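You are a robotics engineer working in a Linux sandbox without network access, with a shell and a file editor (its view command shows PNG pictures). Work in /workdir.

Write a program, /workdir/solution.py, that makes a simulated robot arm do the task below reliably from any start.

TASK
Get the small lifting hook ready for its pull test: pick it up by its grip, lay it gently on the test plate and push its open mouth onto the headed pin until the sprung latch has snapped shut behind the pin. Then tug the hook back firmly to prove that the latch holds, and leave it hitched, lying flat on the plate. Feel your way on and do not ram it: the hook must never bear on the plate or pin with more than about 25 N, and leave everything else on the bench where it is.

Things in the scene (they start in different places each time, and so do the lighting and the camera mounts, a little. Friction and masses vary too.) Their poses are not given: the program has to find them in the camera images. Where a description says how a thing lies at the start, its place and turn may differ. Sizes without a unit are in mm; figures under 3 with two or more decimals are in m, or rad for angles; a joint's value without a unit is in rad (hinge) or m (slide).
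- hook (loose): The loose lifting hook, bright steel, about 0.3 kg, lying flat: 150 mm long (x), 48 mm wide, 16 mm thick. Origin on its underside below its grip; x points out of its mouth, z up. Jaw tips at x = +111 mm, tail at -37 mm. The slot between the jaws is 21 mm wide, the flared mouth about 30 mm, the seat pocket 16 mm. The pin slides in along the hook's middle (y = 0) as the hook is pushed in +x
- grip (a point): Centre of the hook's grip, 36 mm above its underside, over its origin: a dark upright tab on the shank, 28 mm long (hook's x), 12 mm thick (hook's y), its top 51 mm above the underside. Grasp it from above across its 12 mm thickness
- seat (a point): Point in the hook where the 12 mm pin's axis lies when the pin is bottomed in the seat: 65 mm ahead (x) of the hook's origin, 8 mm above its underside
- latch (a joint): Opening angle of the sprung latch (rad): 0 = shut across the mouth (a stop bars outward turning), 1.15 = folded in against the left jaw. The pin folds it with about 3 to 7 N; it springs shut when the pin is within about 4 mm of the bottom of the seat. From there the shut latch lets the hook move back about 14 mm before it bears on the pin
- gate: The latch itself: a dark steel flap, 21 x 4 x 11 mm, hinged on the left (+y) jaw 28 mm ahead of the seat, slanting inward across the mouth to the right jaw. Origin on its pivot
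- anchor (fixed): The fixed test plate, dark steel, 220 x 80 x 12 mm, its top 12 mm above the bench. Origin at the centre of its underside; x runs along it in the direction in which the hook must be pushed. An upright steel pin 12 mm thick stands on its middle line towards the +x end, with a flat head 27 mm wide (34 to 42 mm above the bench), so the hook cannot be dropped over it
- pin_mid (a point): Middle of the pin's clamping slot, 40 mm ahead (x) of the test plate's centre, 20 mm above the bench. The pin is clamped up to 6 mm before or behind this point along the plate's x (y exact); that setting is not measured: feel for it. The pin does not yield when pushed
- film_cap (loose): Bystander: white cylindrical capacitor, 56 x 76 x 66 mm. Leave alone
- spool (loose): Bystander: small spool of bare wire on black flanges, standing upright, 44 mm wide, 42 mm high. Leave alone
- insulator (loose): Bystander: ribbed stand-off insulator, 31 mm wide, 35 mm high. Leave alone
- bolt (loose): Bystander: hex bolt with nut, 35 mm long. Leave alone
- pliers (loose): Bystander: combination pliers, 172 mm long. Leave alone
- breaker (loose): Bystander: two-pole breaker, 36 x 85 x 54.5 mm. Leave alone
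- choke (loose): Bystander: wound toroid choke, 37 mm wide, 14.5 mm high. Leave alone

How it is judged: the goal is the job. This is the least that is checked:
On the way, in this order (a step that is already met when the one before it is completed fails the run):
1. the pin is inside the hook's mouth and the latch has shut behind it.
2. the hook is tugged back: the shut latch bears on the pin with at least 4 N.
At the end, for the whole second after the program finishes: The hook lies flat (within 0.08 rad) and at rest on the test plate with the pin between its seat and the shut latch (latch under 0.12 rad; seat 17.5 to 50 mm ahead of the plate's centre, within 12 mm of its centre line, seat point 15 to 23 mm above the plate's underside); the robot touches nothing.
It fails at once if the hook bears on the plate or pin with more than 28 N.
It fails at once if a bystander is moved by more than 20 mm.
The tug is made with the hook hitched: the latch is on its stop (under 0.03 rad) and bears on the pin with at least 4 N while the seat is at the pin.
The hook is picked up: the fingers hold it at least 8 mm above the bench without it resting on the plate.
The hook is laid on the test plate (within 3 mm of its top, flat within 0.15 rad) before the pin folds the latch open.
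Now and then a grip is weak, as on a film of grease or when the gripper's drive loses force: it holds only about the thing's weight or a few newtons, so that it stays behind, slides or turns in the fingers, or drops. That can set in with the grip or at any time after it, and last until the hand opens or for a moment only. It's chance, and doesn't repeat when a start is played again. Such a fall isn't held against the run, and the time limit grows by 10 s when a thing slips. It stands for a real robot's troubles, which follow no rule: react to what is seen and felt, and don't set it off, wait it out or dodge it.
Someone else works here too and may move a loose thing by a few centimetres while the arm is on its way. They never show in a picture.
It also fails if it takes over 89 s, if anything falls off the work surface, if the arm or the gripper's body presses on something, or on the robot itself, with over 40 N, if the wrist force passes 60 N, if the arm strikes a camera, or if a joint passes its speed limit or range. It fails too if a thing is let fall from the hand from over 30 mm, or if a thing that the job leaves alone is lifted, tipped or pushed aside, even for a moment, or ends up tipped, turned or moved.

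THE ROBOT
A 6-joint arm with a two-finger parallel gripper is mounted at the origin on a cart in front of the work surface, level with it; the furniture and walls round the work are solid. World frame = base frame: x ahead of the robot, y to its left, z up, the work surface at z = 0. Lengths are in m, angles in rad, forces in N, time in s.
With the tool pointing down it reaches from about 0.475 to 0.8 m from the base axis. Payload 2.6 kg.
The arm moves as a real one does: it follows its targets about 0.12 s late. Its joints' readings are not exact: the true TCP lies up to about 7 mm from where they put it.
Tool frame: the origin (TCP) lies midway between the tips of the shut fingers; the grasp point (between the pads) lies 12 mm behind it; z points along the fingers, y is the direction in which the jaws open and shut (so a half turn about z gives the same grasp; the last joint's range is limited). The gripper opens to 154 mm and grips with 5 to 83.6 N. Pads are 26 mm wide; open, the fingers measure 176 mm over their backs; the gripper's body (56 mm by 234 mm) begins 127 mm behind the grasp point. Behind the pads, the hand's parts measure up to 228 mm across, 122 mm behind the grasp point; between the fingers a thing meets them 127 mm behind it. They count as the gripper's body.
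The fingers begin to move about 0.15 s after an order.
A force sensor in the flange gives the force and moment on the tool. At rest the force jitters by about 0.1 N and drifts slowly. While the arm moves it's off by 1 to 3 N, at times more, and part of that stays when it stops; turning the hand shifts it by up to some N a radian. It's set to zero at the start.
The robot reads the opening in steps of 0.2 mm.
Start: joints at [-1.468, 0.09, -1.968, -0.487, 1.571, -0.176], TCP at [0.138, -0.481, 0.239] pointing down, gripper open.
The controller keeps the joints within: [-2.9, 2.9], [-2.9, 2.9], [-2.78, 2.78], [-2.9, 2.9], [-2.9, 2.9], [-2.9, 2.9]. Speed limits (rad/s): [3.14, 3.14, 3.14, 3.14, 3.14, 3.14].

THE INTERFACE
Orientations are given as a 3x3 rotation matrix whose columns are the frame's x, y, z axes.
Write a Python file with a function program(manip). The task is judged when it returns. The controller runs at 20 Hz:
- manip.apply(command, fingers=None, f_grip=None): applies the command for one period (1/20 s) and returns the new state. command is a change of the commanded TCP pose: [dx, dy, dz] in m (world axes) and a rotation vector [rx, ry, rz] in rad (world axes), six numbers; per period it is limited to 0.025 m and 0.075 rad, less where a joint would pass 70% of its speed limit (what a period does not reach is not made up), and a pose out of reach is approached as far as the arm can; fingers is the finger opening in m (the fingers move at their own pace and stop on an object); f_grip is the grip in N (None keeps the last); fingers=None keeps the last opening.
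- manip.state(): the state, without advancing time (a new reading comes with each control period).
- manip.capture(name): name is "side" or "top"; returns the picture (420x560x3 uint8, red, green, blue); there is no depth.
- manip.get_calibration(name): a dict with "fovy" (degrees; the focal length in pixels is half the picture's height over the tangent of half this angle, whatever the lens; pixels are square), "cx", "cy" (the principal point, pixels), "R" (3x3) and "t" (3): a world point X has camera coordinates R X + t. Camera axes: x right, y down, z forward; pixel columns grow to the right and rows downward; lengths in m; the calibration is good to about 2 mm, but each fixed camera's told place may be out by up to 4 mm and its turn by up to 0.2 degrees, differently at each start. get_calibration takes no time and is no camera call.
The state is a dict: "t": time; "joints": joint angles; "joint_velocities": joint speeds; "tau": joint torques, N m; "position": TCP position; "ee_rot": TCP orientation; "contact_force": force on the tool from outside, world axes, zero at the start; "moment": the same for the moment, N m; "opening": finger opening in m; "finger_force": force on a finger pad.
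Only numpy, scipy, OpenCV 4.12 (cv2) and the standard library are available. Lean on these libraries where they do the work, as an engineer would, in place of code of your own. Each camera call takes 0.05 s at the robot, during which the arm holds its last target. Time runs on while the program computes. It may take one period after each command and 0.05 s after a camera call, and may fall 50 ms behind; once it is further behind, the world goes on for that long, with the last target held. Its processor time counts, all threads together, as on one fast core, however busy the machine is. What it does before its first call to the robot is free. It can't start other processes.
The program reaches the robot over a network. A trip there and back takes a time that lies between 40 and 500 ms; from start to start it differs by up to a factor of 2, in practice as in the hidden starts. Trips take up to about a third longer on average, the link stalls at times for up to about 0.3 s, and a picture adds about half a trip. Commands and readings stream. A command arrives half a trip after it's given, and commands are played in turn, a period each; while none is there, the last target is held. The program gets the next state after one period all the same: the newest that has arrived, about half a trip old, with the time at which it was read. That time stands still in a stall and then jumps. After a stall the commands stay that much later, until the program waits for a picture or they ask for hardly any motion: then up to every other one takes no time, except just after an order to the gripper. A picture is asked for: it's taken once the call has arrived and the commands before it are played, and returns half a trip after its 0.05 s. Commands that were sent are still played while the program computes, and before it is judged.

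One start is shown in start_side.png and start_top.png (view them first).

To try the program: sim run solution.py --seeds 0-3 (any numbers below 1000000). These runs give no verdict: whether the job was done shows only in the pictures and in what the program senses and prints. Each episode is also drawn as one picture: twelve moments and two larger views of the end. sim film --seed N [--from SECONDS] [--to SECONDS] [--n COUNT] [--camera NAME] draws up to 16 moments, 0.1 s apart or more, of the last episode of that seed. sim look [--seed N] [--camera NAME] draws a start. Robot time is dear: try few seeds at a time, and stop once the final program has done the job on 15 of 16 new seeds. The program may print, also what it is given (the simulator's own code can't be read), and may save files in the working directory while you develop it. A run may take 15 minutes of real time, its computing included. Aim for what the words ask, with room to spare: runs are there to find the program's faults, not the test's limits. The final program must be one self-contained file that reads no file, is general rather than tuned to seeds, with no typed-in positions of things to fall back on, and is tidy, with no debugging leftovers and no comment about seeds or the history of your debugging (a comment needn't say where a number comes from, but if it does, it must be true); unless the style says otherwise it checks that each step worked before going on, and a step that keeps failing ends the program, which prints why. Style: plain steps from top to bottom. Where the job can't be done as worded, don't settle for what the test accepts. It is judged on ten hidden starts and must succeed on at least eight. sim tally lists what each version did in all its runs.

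View /workdir/start_side.png

View /workdir/start_top.png

```bash
cd /workdir; ls -la; sim --help; sim run --help; sim look --help; sim film --help; python3 -c "import matplotlib; print(matplotlib.__version__)"; nproc
```

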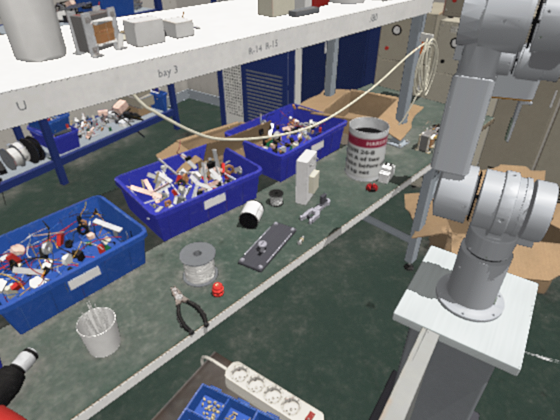

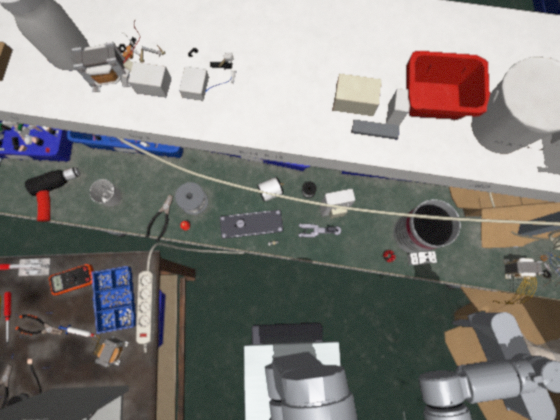

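```text
total 716
drwxr-xr-x  3 agent agent   4096 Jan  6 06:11 .
drwxr-xr-x 23 root  root    4096 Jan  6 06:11 ..
drwxr-xr-x  2 agent agent   4096 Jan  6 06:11 pics
-rw-r--r--  1 agent agent 364490 Jan  1  1970 start_side.png
-rw-r--r--  1 agent agent 352406 Jan  1  1970 start_top.png
usage: sim [-h] {run,look,film,tally} ...

positional arguments:
  {run,look,film,tally}

options:
  -h, --help            show this help message and exit
usage: sim run [-h] [--seeds SEEDS] [--film] program

positional arguments:
  program

options:
  -h, --help     show this help message and exit
  --seeds SEEDS
  --film
usage: sim look [-h] [--seed SEED] [--camera CAMERA]

options:
  -h, --help       show this help message and exit
  --seed SEED
  --camera CAMERA
usage: sim film [-h] [--seed SEED] [--from START] [--to STOP] [--n N]
                [--camera CAMERA]

options:
  -h, --help       show this help message and exit
  --seed SEED
  --from START
  --to STOP
  --n N
  --camera CAMERA
4
Traceback (most recent call last):
  File "<string>", line 1, in <module>
    import matplotlib; print(matplotlib.__version__)
    ^^^^^^^^^^^^^^^^^
ModuleNotFoundError: No module named 'matplotlib'
```

```bash
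cd /workdir; ls -la pics; for s in 0 1 2; do sim look --seed $s; done; ls -la . pics; python3 -c "import numpy,scipy,cv2;print(numpy.__version__,scipy.__version__,cv2.__version__)"; sim tally
```

```text
total 8
drwxr-xr-x 2 agent agent 4096 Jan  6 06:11 .
drwxr-xr-x 3 agent agent 4096 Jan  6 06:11 ..
picture: /workdir/pics/look_1.png
picture: /workdir/pics/look_2.png
picture: /workdir/pics/look_3.png
.:
total 716
drwxr-xr-x  3 agent agent   4096 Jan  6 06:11 .
drwxr-xr-x 23 root  root    4096 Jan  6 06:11 ..
drwxr-xr-x  2 agent agent   4096 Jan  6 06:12 pics
-rw-r--r--  1 agent agent 364490 Jan  1  1970 start_side.png
-rw-r--r--  1 agent agent 352406 Jan  1  1970 start_top.png

pics:
total 1076
drwxr-xr-x 2 agent agent   4096 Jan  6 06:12 .
drwxr-xr-x 3 agent agent   4096 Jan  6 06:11 ..
-rw-r--r-- 1 agent agent 359153 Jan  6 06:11 look_1.png
-rw-r--r-- 1 agent agent 360778 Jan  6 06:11 look_2.png
-rw-r--r-- 1 agent agent 368539 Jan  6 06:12 look_3.png
2.3.5 1.16.1 4.12.0
no runs yet
```

View /workdir/pics/look_1.png

View /workdir/pics/look_2.png

View /workdir/pics/look_3.png

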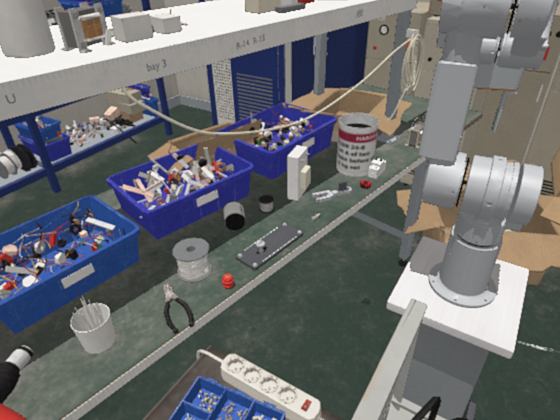

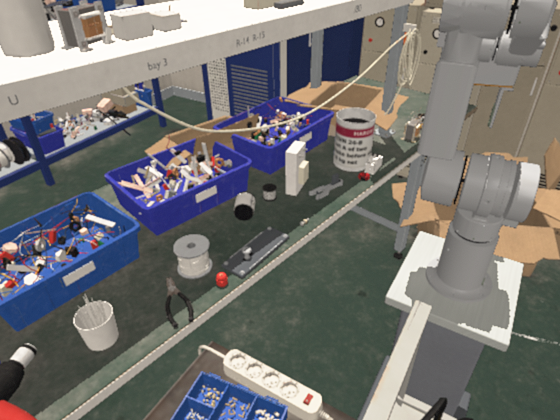

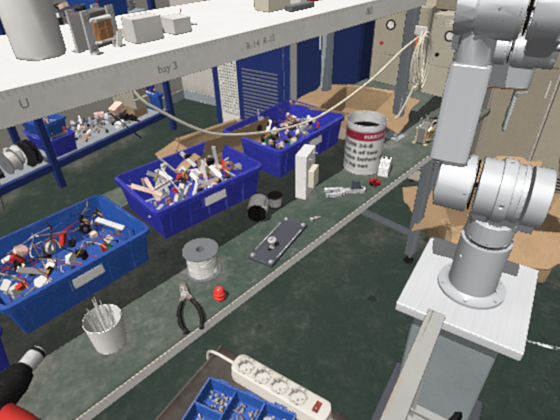

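```bash
cd /workdir; mkdir -p data; cat > probe.py <<'E'
import numpy as np, pickle, time, os, glob
def program(manip):
    d={'cal':{n:manip.get_calibration(n) for n in('side','top')},'s0':manip.state()}
    d['img']={n:[manip.capture(n) for _ in range(2)] for n in('side','top')}
    d['s1']=manip.state()
    k=len(glob.glob('/workdir/data/p*.pkl'))
    pickle.dump(d,open('/workdir/data/p%d_%d.pkl'%(k,os.getpid()),'wb'))
    print(k,os.getpid(),d['cal'],d['s0'],d['s1']['t'])
E
time sim run probe.py --seeds 0-3; ls data pics
```

```text
seed 0: ran (3.18 s)
  peaks (forces smoothed over 0.04 s; joint_speed as a share of its limit): {'wrist_N': 0.31, 'joint_speed': 0.0}
  printed:
    1 941 {'side': {'fovy': 53.66869003024767, 'cx': 282.0568863751446, 'cy': 205.94466998332354, 'R': array([[-0.84990738, -0.52675599, -0.01362285],
           [-0.28689199,  0.48426885, -0.82654502],
           [ 0.44198466, -0.69857842, -0.56270574]]), 't': array([0.48166695, 0.20394738, 1.11808677])}, 'top': {'fovy': 56.88223552838757, 'cx': 277.16250321155184, 'cy': 212.94755285757674, 'R': array([[-0.00308412, -0.99999456,  0.00117041],
           [-0.97871527,  0.00277831, -0.20520403],
           [ 0.20519966, -0.00177838, -0.97871852]]), 't': array([0.03671597, 0.57982168, 1.2481603 ])}} {'t': 0.0, 'joints': array([-1.4682377 ,  0.09422638, -1.96790159, -0.48043909,  1.57088262,
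           -0.17631213]), 'joint_velocities': array([-0.00029089,  0.00198241,  0.01294691, -0.00175276, -0.00114115,
           -0.000226  ]), 'tau': array([ 1.85149636e-02, -2.26053294e+01,  2.79460871e+01, -5.42037031e+00,
           -5.40402093e-03,  9.06366928e-03]), 'position': array([ 0.13742608, -0.47839943,  0.23494564]), 'ee_rot': array([[ 0.27526424, -0.96136806, -0.0010293 ],
           [-0.96130897, -0.27525893,  0.01084394],
           [-0.01070834, -0.00199547, -0.99994067]]), 'contact_force': array([0., 0., 0.]), 'moment': array([-3.91307834e-05, -5.50582624e-04,  3.33053155e-04]), 'finger_force': 0.0, 'opening': 0.15434399999999998} 1.75
seed 1: ran (3.72 s)
  peaks (forces smoothed over 0.04 s; joint_speed as a share of its limit): {'wrist_N': 0.31, 'joint_speed': 0.0}
  printed:
    0 945 {'side': {'fovy': 53.66869003024767, 'cx': 282.0568863751446, 'cy': 205.94466998332354, 'R': array([[-0.85885178, -0.5121769 , -0.00696051],
           [-0.2920131 ,  0.50074061, -0.81485409],
           [ 0.42083485, -0.69780632, -0.57962433]]), 't': array([0.48030248, 0.20021707, 1.13997729])}, 'top': {'fovy': 56.88223552838757, 'cx': 277.16250321155184, 'cy': 212.94755285757674, 'R': array([[-0.01908135, -0.99980738,  0.00459502],
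           [-0.98329944,  0.01793393, -0.18110931],
           [ 0.18099202, -0.00797409, -0.98345224]]), 't': array([0.02571373, 0.55027701, 1.25893096])}} {'t': 0.0, 'joints': array([-1.46823379,  0.09422996, -1.96790705, -0.48044298,  1.57088373,
           -0.17630178]), 'joint_velocities': array([-0.00154983,  0.00286988,  0.01321542, -0.00107084,  0.0023621 ,
            0.00136249]), 'tau': array([ 2.34116742e-02, -2.26349398e+01,  2.79572631e+01, -5.41701690e+00,
            1.95485263e-02,  2.10592709e-02]), 'position': array([ 0.13742813, -0.4783974 ,  0.23494218]), 'ee_rot': array([[ 0.27525805, -0.96136983, -0.00102877],
           [-0.96131069, -0.27525272,  0.01084917],
           [-0.01071324, -0.00199735, -0.99994062]]), 'contact_force': array([0., 0., 0.]), 'moment': array([0.00638157, 0.00425413, 0.00240464]), 'finger_force': 0.0, 'opening': 0.15434399999999998} 2.2083
seed 2: ran (3.69 s)
  peaks (forces smoothed over 0.04 s; joint_speed as a share of its limit): {'wrist_N': 0.31, 'joint_speed': 0.0}
  printed:
    2 946 {'side': {'fovy': 53.66869003024767, 'cx': 282.0568863751446, 'cy': 205.94466998332354, 'R': array([[-0.84526903, -0.53392637, -0.02104525],
           [-0.29265397,  0.49554041, -0.81779787],
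           [ 0.44707262, -0.68510023, -0.57512063]]), 't': array([0.5129034 , 0.20767303, 1.11516435])}, 'top': {'fovy': 56.88223552838757, 'cx': 277.16250321155184, 'cy': 212.94755285757674, 'R': array([[-0.0285862 , -0.99955842, -0.00811115],
           [-0.97953161,  0.02962908, -0.19909784],
           [ 0.19925025,  0.00225368, -0.97994605]]), 't': array([0.03889374, 0.56318748, 1.27744807])}} {'t': 0.0, 'joints': array([-1.46822852,  0.0942301 , -1.96790454, -0.48043945,  1.57087947,
           -0.17629864]), 'joint_velocities': array([-0.00177686,  0.00173323,  0.01592775, -0.00033822,  0.00147996,
           -0.00156465]), 'tau': array([ 1.85960827e-02, -2.26548442e+01,  2.79452047e+01, -5.42082046e+00,
           -3.35508206e-03, -1.62342917e-02]), 'position': array([ 0.13742938, -0.47839684,  0.23494255]), 'ee_rot': array([[ 0.27526009, -0.96136924, -0.00103319],
           [-0.96131008, -0.27525481,  0.01084987],
           [-0.01071512, -0.00199333, -0.9999406 ]]), 'contact_force': array([0., 0., 0.]), 'moment': array([-9.79642736e-05,  9.27102073e-04,  6.99121602e-04]), 'finger_force': 0.0, 'opening': 0.15434399999999998} 2.1667
seed 3: ran (3.13 s)
  peaks (forces smoothed over 0.04 s; joint_speed as a share of its limit): {'wrist_N': 0.31, 'joint_speed': 0.0}
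  printed:
    3 950 {'side': {'fovy': 53.66869003024767, 'cx': 282.0568863751446, 'cy': 205.94466998332354, 'R': array([[-0.8228148 , -0.5677978 ,  0.02411355],
           [-0.34509592,  0.46547781, -0.81500872],
           [ 0.45153583, -0.67892273, -0.57894674]]), 't': array([0.48730697, 0.22411897, 1.11827519])}, 'top': {'fovy': 56.88223552838757, 'cx': 277.16250321155184, 'cy': 212.94755285757674, 'R': array([[-0.01236293, -0.99990376, -0.00629517],
           [-0.98210474,  0.01332561, -0.18786351],
           [ 0.18792932,  0.00385997, -0.98217497]]), 't': array([0.03119597, 0.56328065, 1.27634859])}} {'t': 0.0, 'joints': array([-1.46823232,  0.09422939, -1.96790845, -0.4804399 ,  1.570889  ,
           -0.17630384]), 'joint_velocities': array([-2.07667268e-03,  3.45856940e-03,  1.49692758e-02,  2.41812122e-05,
            1.71989559e-05, -1.13712805e-03]), 'tau': array([-3.03227440e-04, -2.26882856e+01,  2.79401175e+01, -5.39548711e+00,
            7.30051719e-03, -3.20683903e-03]), 'position': array([ 0.13743026, -0.47839554,  0.2349412 ]), 'ee_rot': array([[ 0.27526144, -0.96136886, -0.00102395],
           [-0.96130968, -0.27525606,  0.0108536 ],
           [-0.01071616, -0.00200324, -0.99994057]]), 'contact_force': array([0., 0., 0.]), 'moment': array([-0.00502385,  0.00078687,  0.00382981]), 'finger_force': 0.0, 'opening': 0.15434399999999998} 1.6917
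4 run
data:
p0_945.pkl
p1_941.pkl
p2_946.pkl
p3_950.pkl

pics:
look_1.png
look_2.png
look_3.png

real	0m17.825s
user	0m0.064s
sys	0m0.028s
```

```bash
cd /workdir; cat > util.py <<'E'
import numpy as np,cv2,pickle,glob
def proj(c,X):
    X=np.asarray(X,float);P=X@c['R'].T+c['t'];f=210/np.tan(np.radians(c['fovy'])/2)
    return np.stack([c['cx']+f*P[...,0]/P[...,2],c['cy']+f*P[...,1]/P[...,2]],-1)
def rect(img,c,z,x0=.42,x1=.78,y0=-.4,y1=.4,res=.001):
    X,Y=np.meshgrid(np.arange(x1,x0,-res),np.arange(y1,y0,-res),indexing='ij')
    uv=proj(c,np.stack([X,Y,X*0+z],-1)).astype(np.float32)
    return cv2.remap(img,uv[...,0],uv[...,1],cv2.INTER_CUBIC)
def save(n,im): cv2.imwrite(n,im[...,::-1])
E
cat > v.py <<'E'
from util import *
rows=[]
for f in sorted(glob.glob('data/p*.pkl')):
    d=pickle.load(open(f,'rb'))
    rows.append(np.hstack([rect(d['img'][n][0],d['cal'][n],.012) for n in('top','side')]))
    print([-c['R'].T@c['t'] for c in d['cal'].values()], np.std(d['img']['top'][0].astype(float)-d['img']['top'][1]))
save('o.png',np.vstack(rows))
save('o2.png',cv2.resize(d['img']['top'][0],None,fx=3,fy=3,interpolation=cv2.INTER_CUBIC))
save('o3.png',cv2.resize(d['img']['side'][0],None,fx=3,fy=3,interpolation=cv2.INTER_CUBIC))
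E
python3 v.py
```

View /workdir/o.png

View /workdir/o2.png

View /workdir/o3.png

```text
[array([-0.00876753,  0.94122638,  0.82724943]), array([0.31372128, 0.02587898, 1.3376406 ])] 2.5774199537420786
[array([-0.02629404,  0.93602687,  0.80428721]), array([0.31147149, 0.03732454, 1.34053637])] 2.448152464074245
[array([-0.00424176,  0.93494163,  0.82198276]), array([0.29823991, 0.01931087, 1.36427508])] 2.5197647790191846
[array([-0.02663539,  0.93159186,  0.81832999]), array([0.31372294, 0.01876024, 1.3596139 ])] 2.4869069093362235
```

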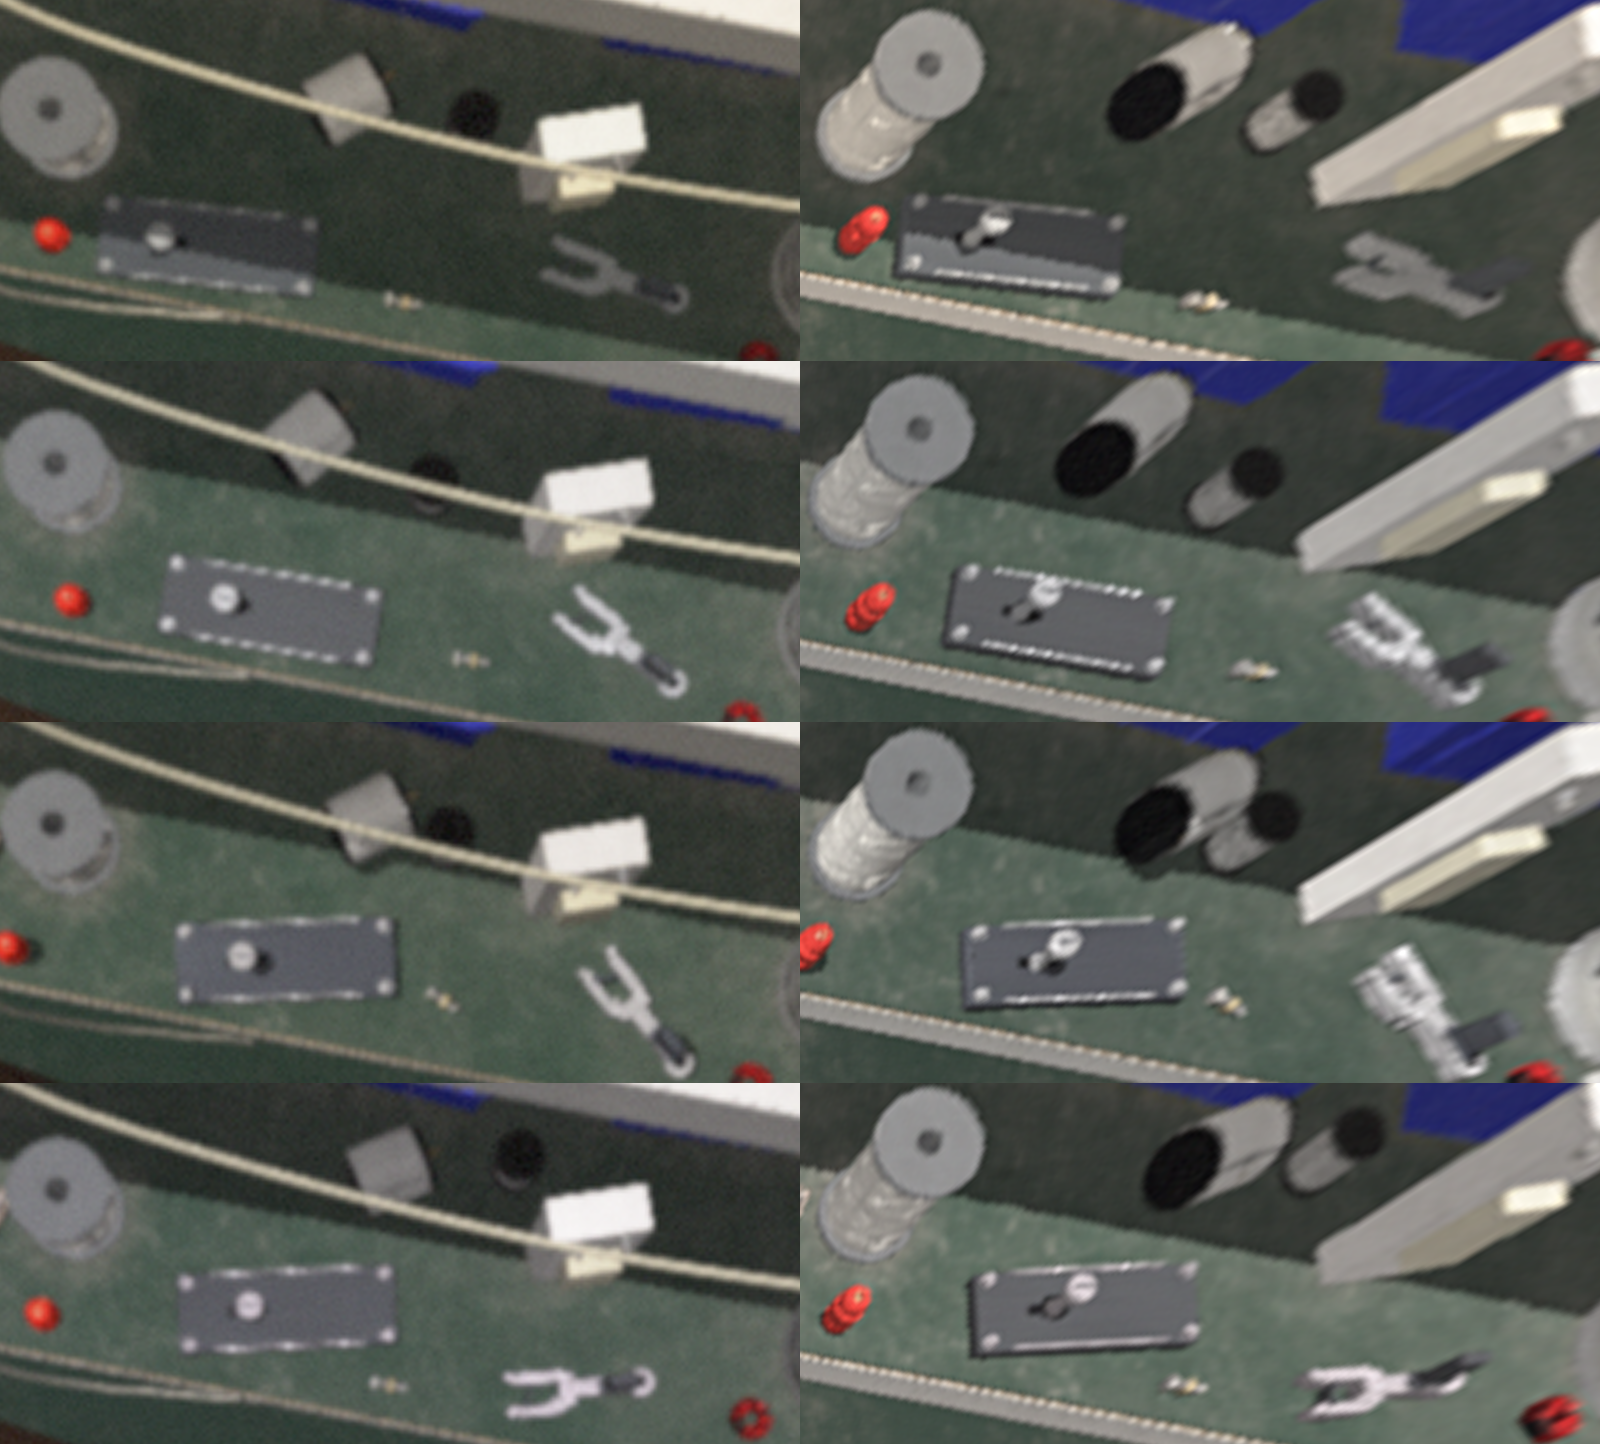

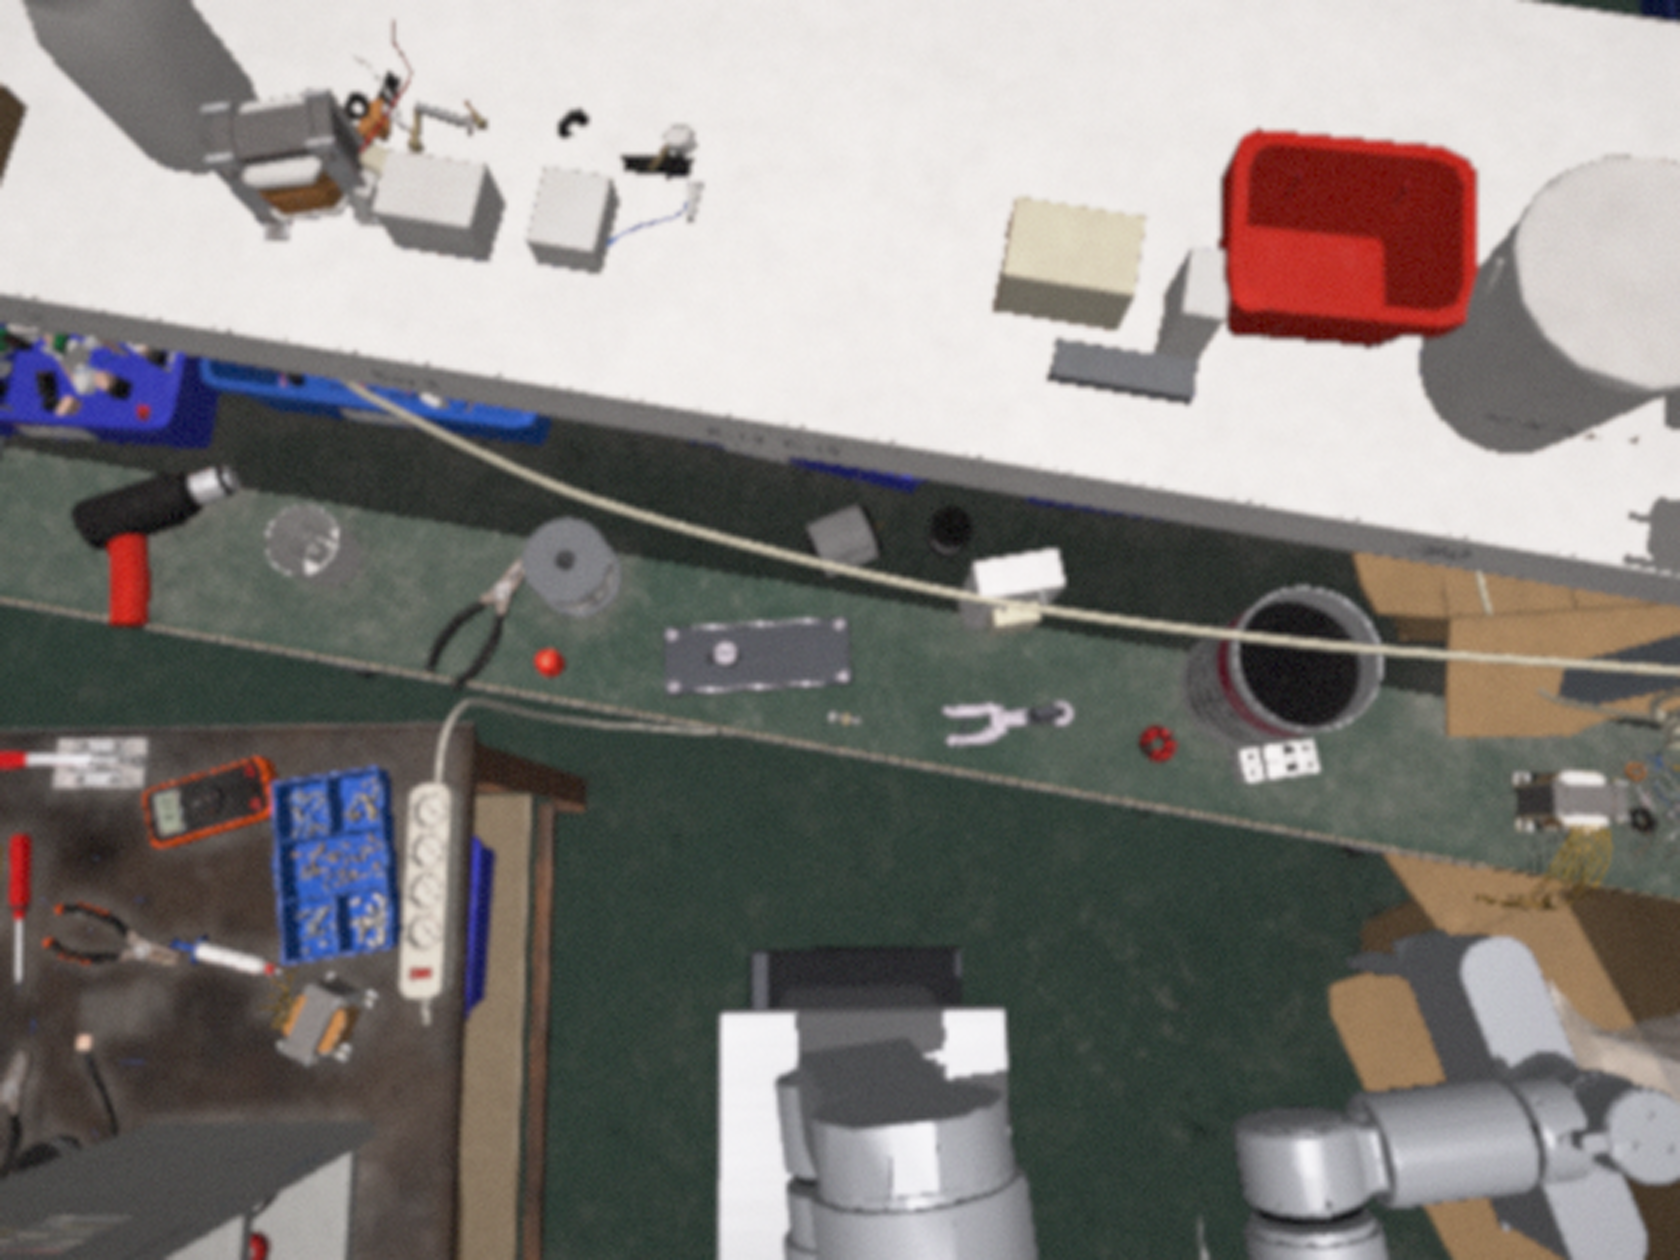

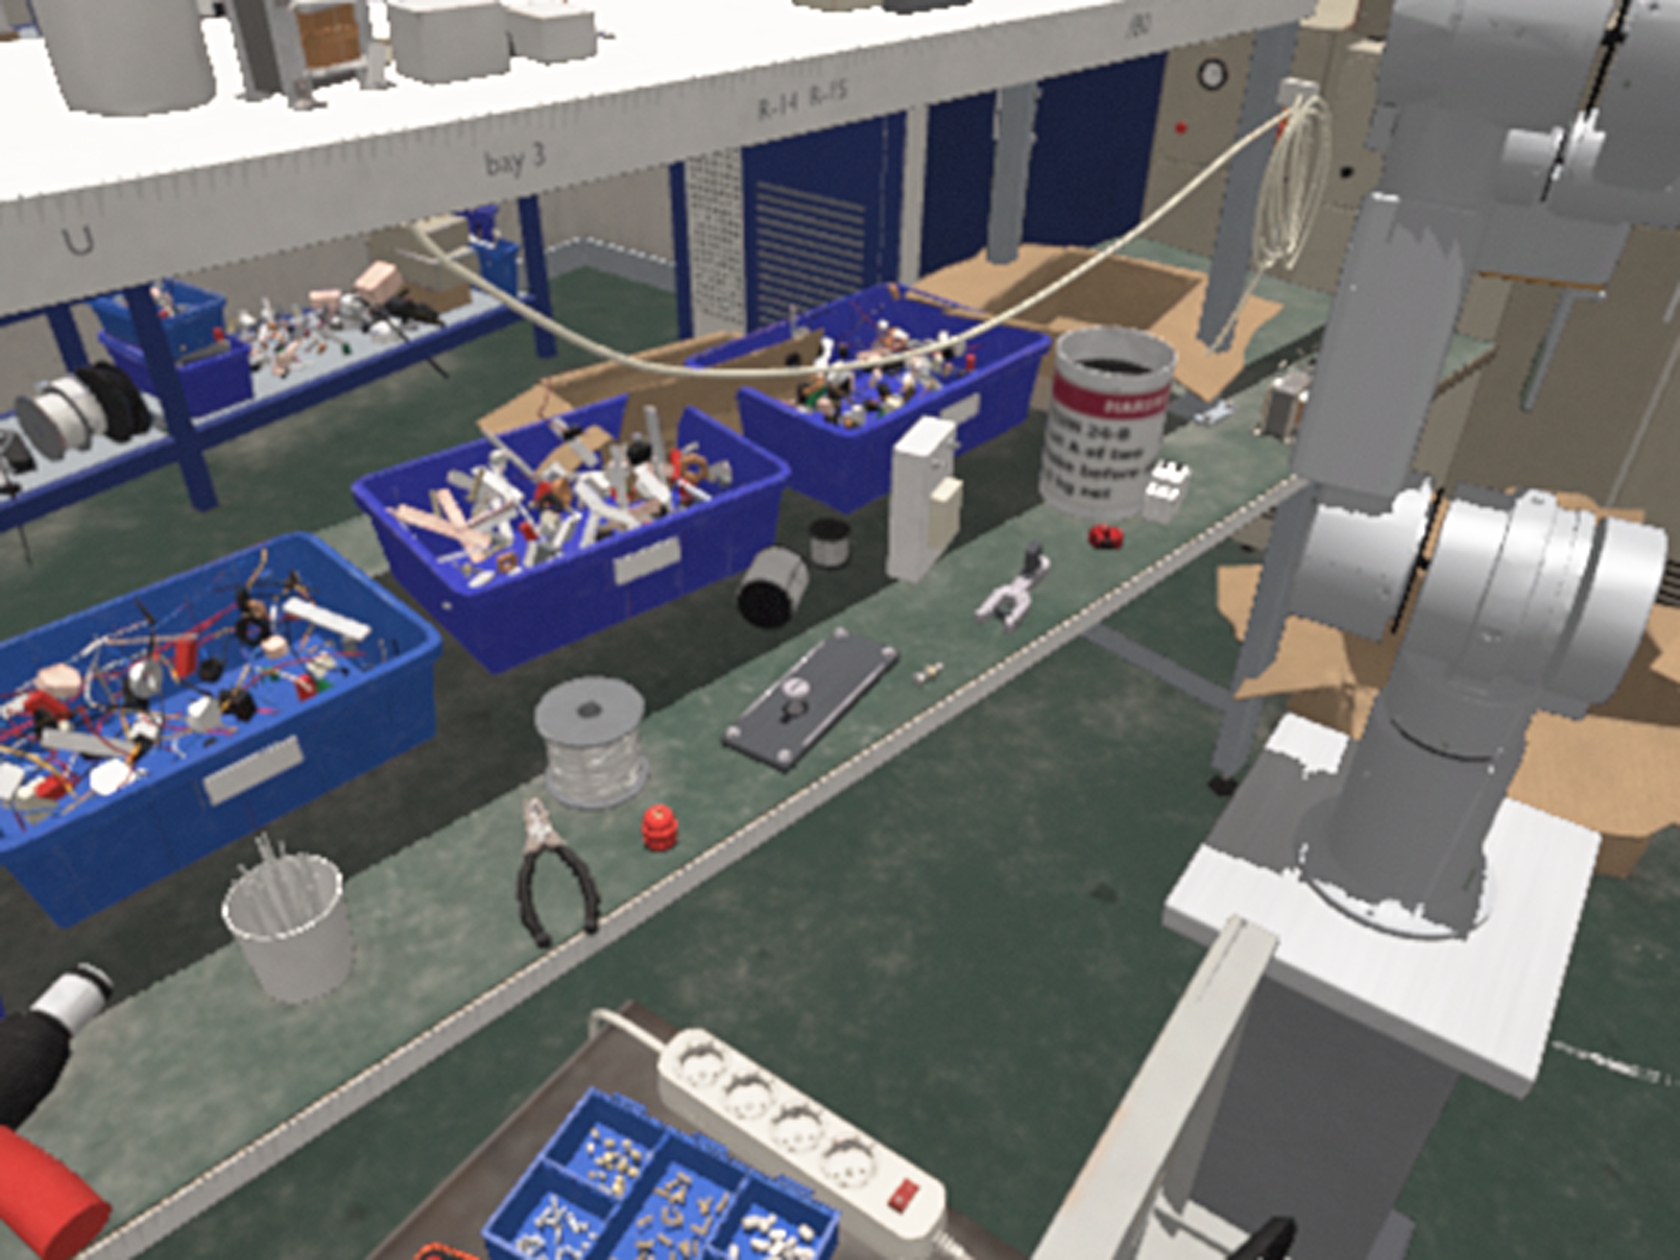

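```bash
cd /workdir; mkdir -p looks; one(){ for c in top side; do p=$(sim look --seed $1 --camera $c | sed 's/picture: //'); mv $p looks/${c}_$1.png; done; }; time (for s in $(seq 0 39); do one $s; done); cat > v.py <<'E'
from util import *
ims=[cv2.resize(cv2.imread(f'looks/top_{s}.png')[165:275,170:420],None,fx=1.6,fy=1.6,interpolation=cv2.INTER_CUBIC) for s in range(40)]
cv2.imwrite('o.png',np.vstack([np.hstack(ims[i:i+5]) for i in range(0,40,5)]))
d=pickle.load(open('data/p3_950.pkl','rb'))
def ray(c,uv):
    f=210/np.tan(np.radians(c['fovy'])/2);v=c['R'].T@np.array([(uv[0]-c['cx'])/f,(uv[1]-c['cy'])/f,1]);return -c['R'].T@c['t'],v/np.linalg.norm(v)
def tri(a,b):
    (o1,v1),(o2,v2)=ray(d['cal']['top'],(np.array(a)-1)/3),ray(d['cal']['side'],(np.array(b)-1)/3)
    s=np.linalg.lstsq(np.c_[v1,-v2],o2-o1,rcond=None)[0];return (o1+s[0]*v1+o2+s[1]*v2).round(3)/2,np.linalg.norm(o1+s[0]*v1-o2-s[1]*v2).round(4)
print('box',tri((978,595),(920,460)),tri((1064,583),(957,425)),tri((1037,620),(962,485)))
print('can',tri((1307,655),(1117,357)))
print('pin',tri((725,653),(796,688)))
for a,b in [((672,635),(735,734)),((673,686),(784,755)),((839,624),(841,633)),((843,676),(888,653))]:print('bolt',tri(a,b))
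print('cable',tri((345,383),(415,228)))
ct=[(450,440),(600,500),(800,560),(1000,600),(1200,632),(1400,652)]
cs=np.array([(415,228),(470,285),(550,332),(640,365),(740,376),(850,368),(950,340),(1050,290),(1150,218),(1290,112)],float)
cs=np.concatenate([np.linspace(cs[i],cs[i+1],20) for i in range(len(cs)-1)])
for a in ct: print(min((tri(a,b) for b in cs),key=lambda r:r[1]))
print('shelf')
cs=np.linspace((0,200),(1000,20),300)
for a in [(300,338),(500,367),(700,395),(900,424)]: print(min((tri(a,b) for b in cs),key=lambda r:r[1]))
E
python3 v.py
```

View /workdir/o.png

```text
box (array([ 0.5885, -0.13  ,  0.167 ]), np.float64(0.0011)) (array([ 0.597 , -0.2205,  0.1715]), np.float64(0.003)) (array([ 0.572 , -0.201 ,  0.1095]), np.float64(0.0004))
can (array([ 0.511 , -0.4585,  0.1965]), np.float64(0.0066))
pin (array([0.5525, 0.148 , 0.0405]), np.float64(0.0009))
bolt (array([0.58  , 0.2135, 0.012 ]), np.float64(0.0002))
bolt (array([0.5195, 0.2115, 0.0145]), np.float64(0.0019))
bolt (array([0.59  , 0.016 , 0.0155]), np.float64(0.0))
bolt (array([0.529 , 0.0125, 0.013 ]), np.float64(0.0022))
cable (array([0.6825, 0.396 , 0.5335]), np.float64(0.0176))
(array([0.658, 0.334, 0.457]), np.float64(0.0012))
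(array([0.6255, 0.223 , 0.39  ]), np.float64(0.0006))
(array([0.583 , 0.0515, 0.34  ]), np.float64(0.0004))
(array([ 0.546, -0.13 ,  0.327]), np.float64(0.0008))
(array([ 0.5095, -0.302 ,  0.35  ]), np.float64(0.0007))
(array([ 0.481 , -0.4585,  0.387 ]), np.float64(0.0034))
shelf
(array([0.677 , 0.39  , 0.6055]), np.float64(0.0003))
(array([0.654 , 0.25  , 0.6045]), np.float64(0.0003))
(array([0.631 , 0.1105, 0.6045]), np.float64(0.0009))
(array([ 0.6085, -0.0265,  0.6035]), np.float64(0.0001))

real	5m54.467s
user	0m5.362s
sys	0m2.075s
```

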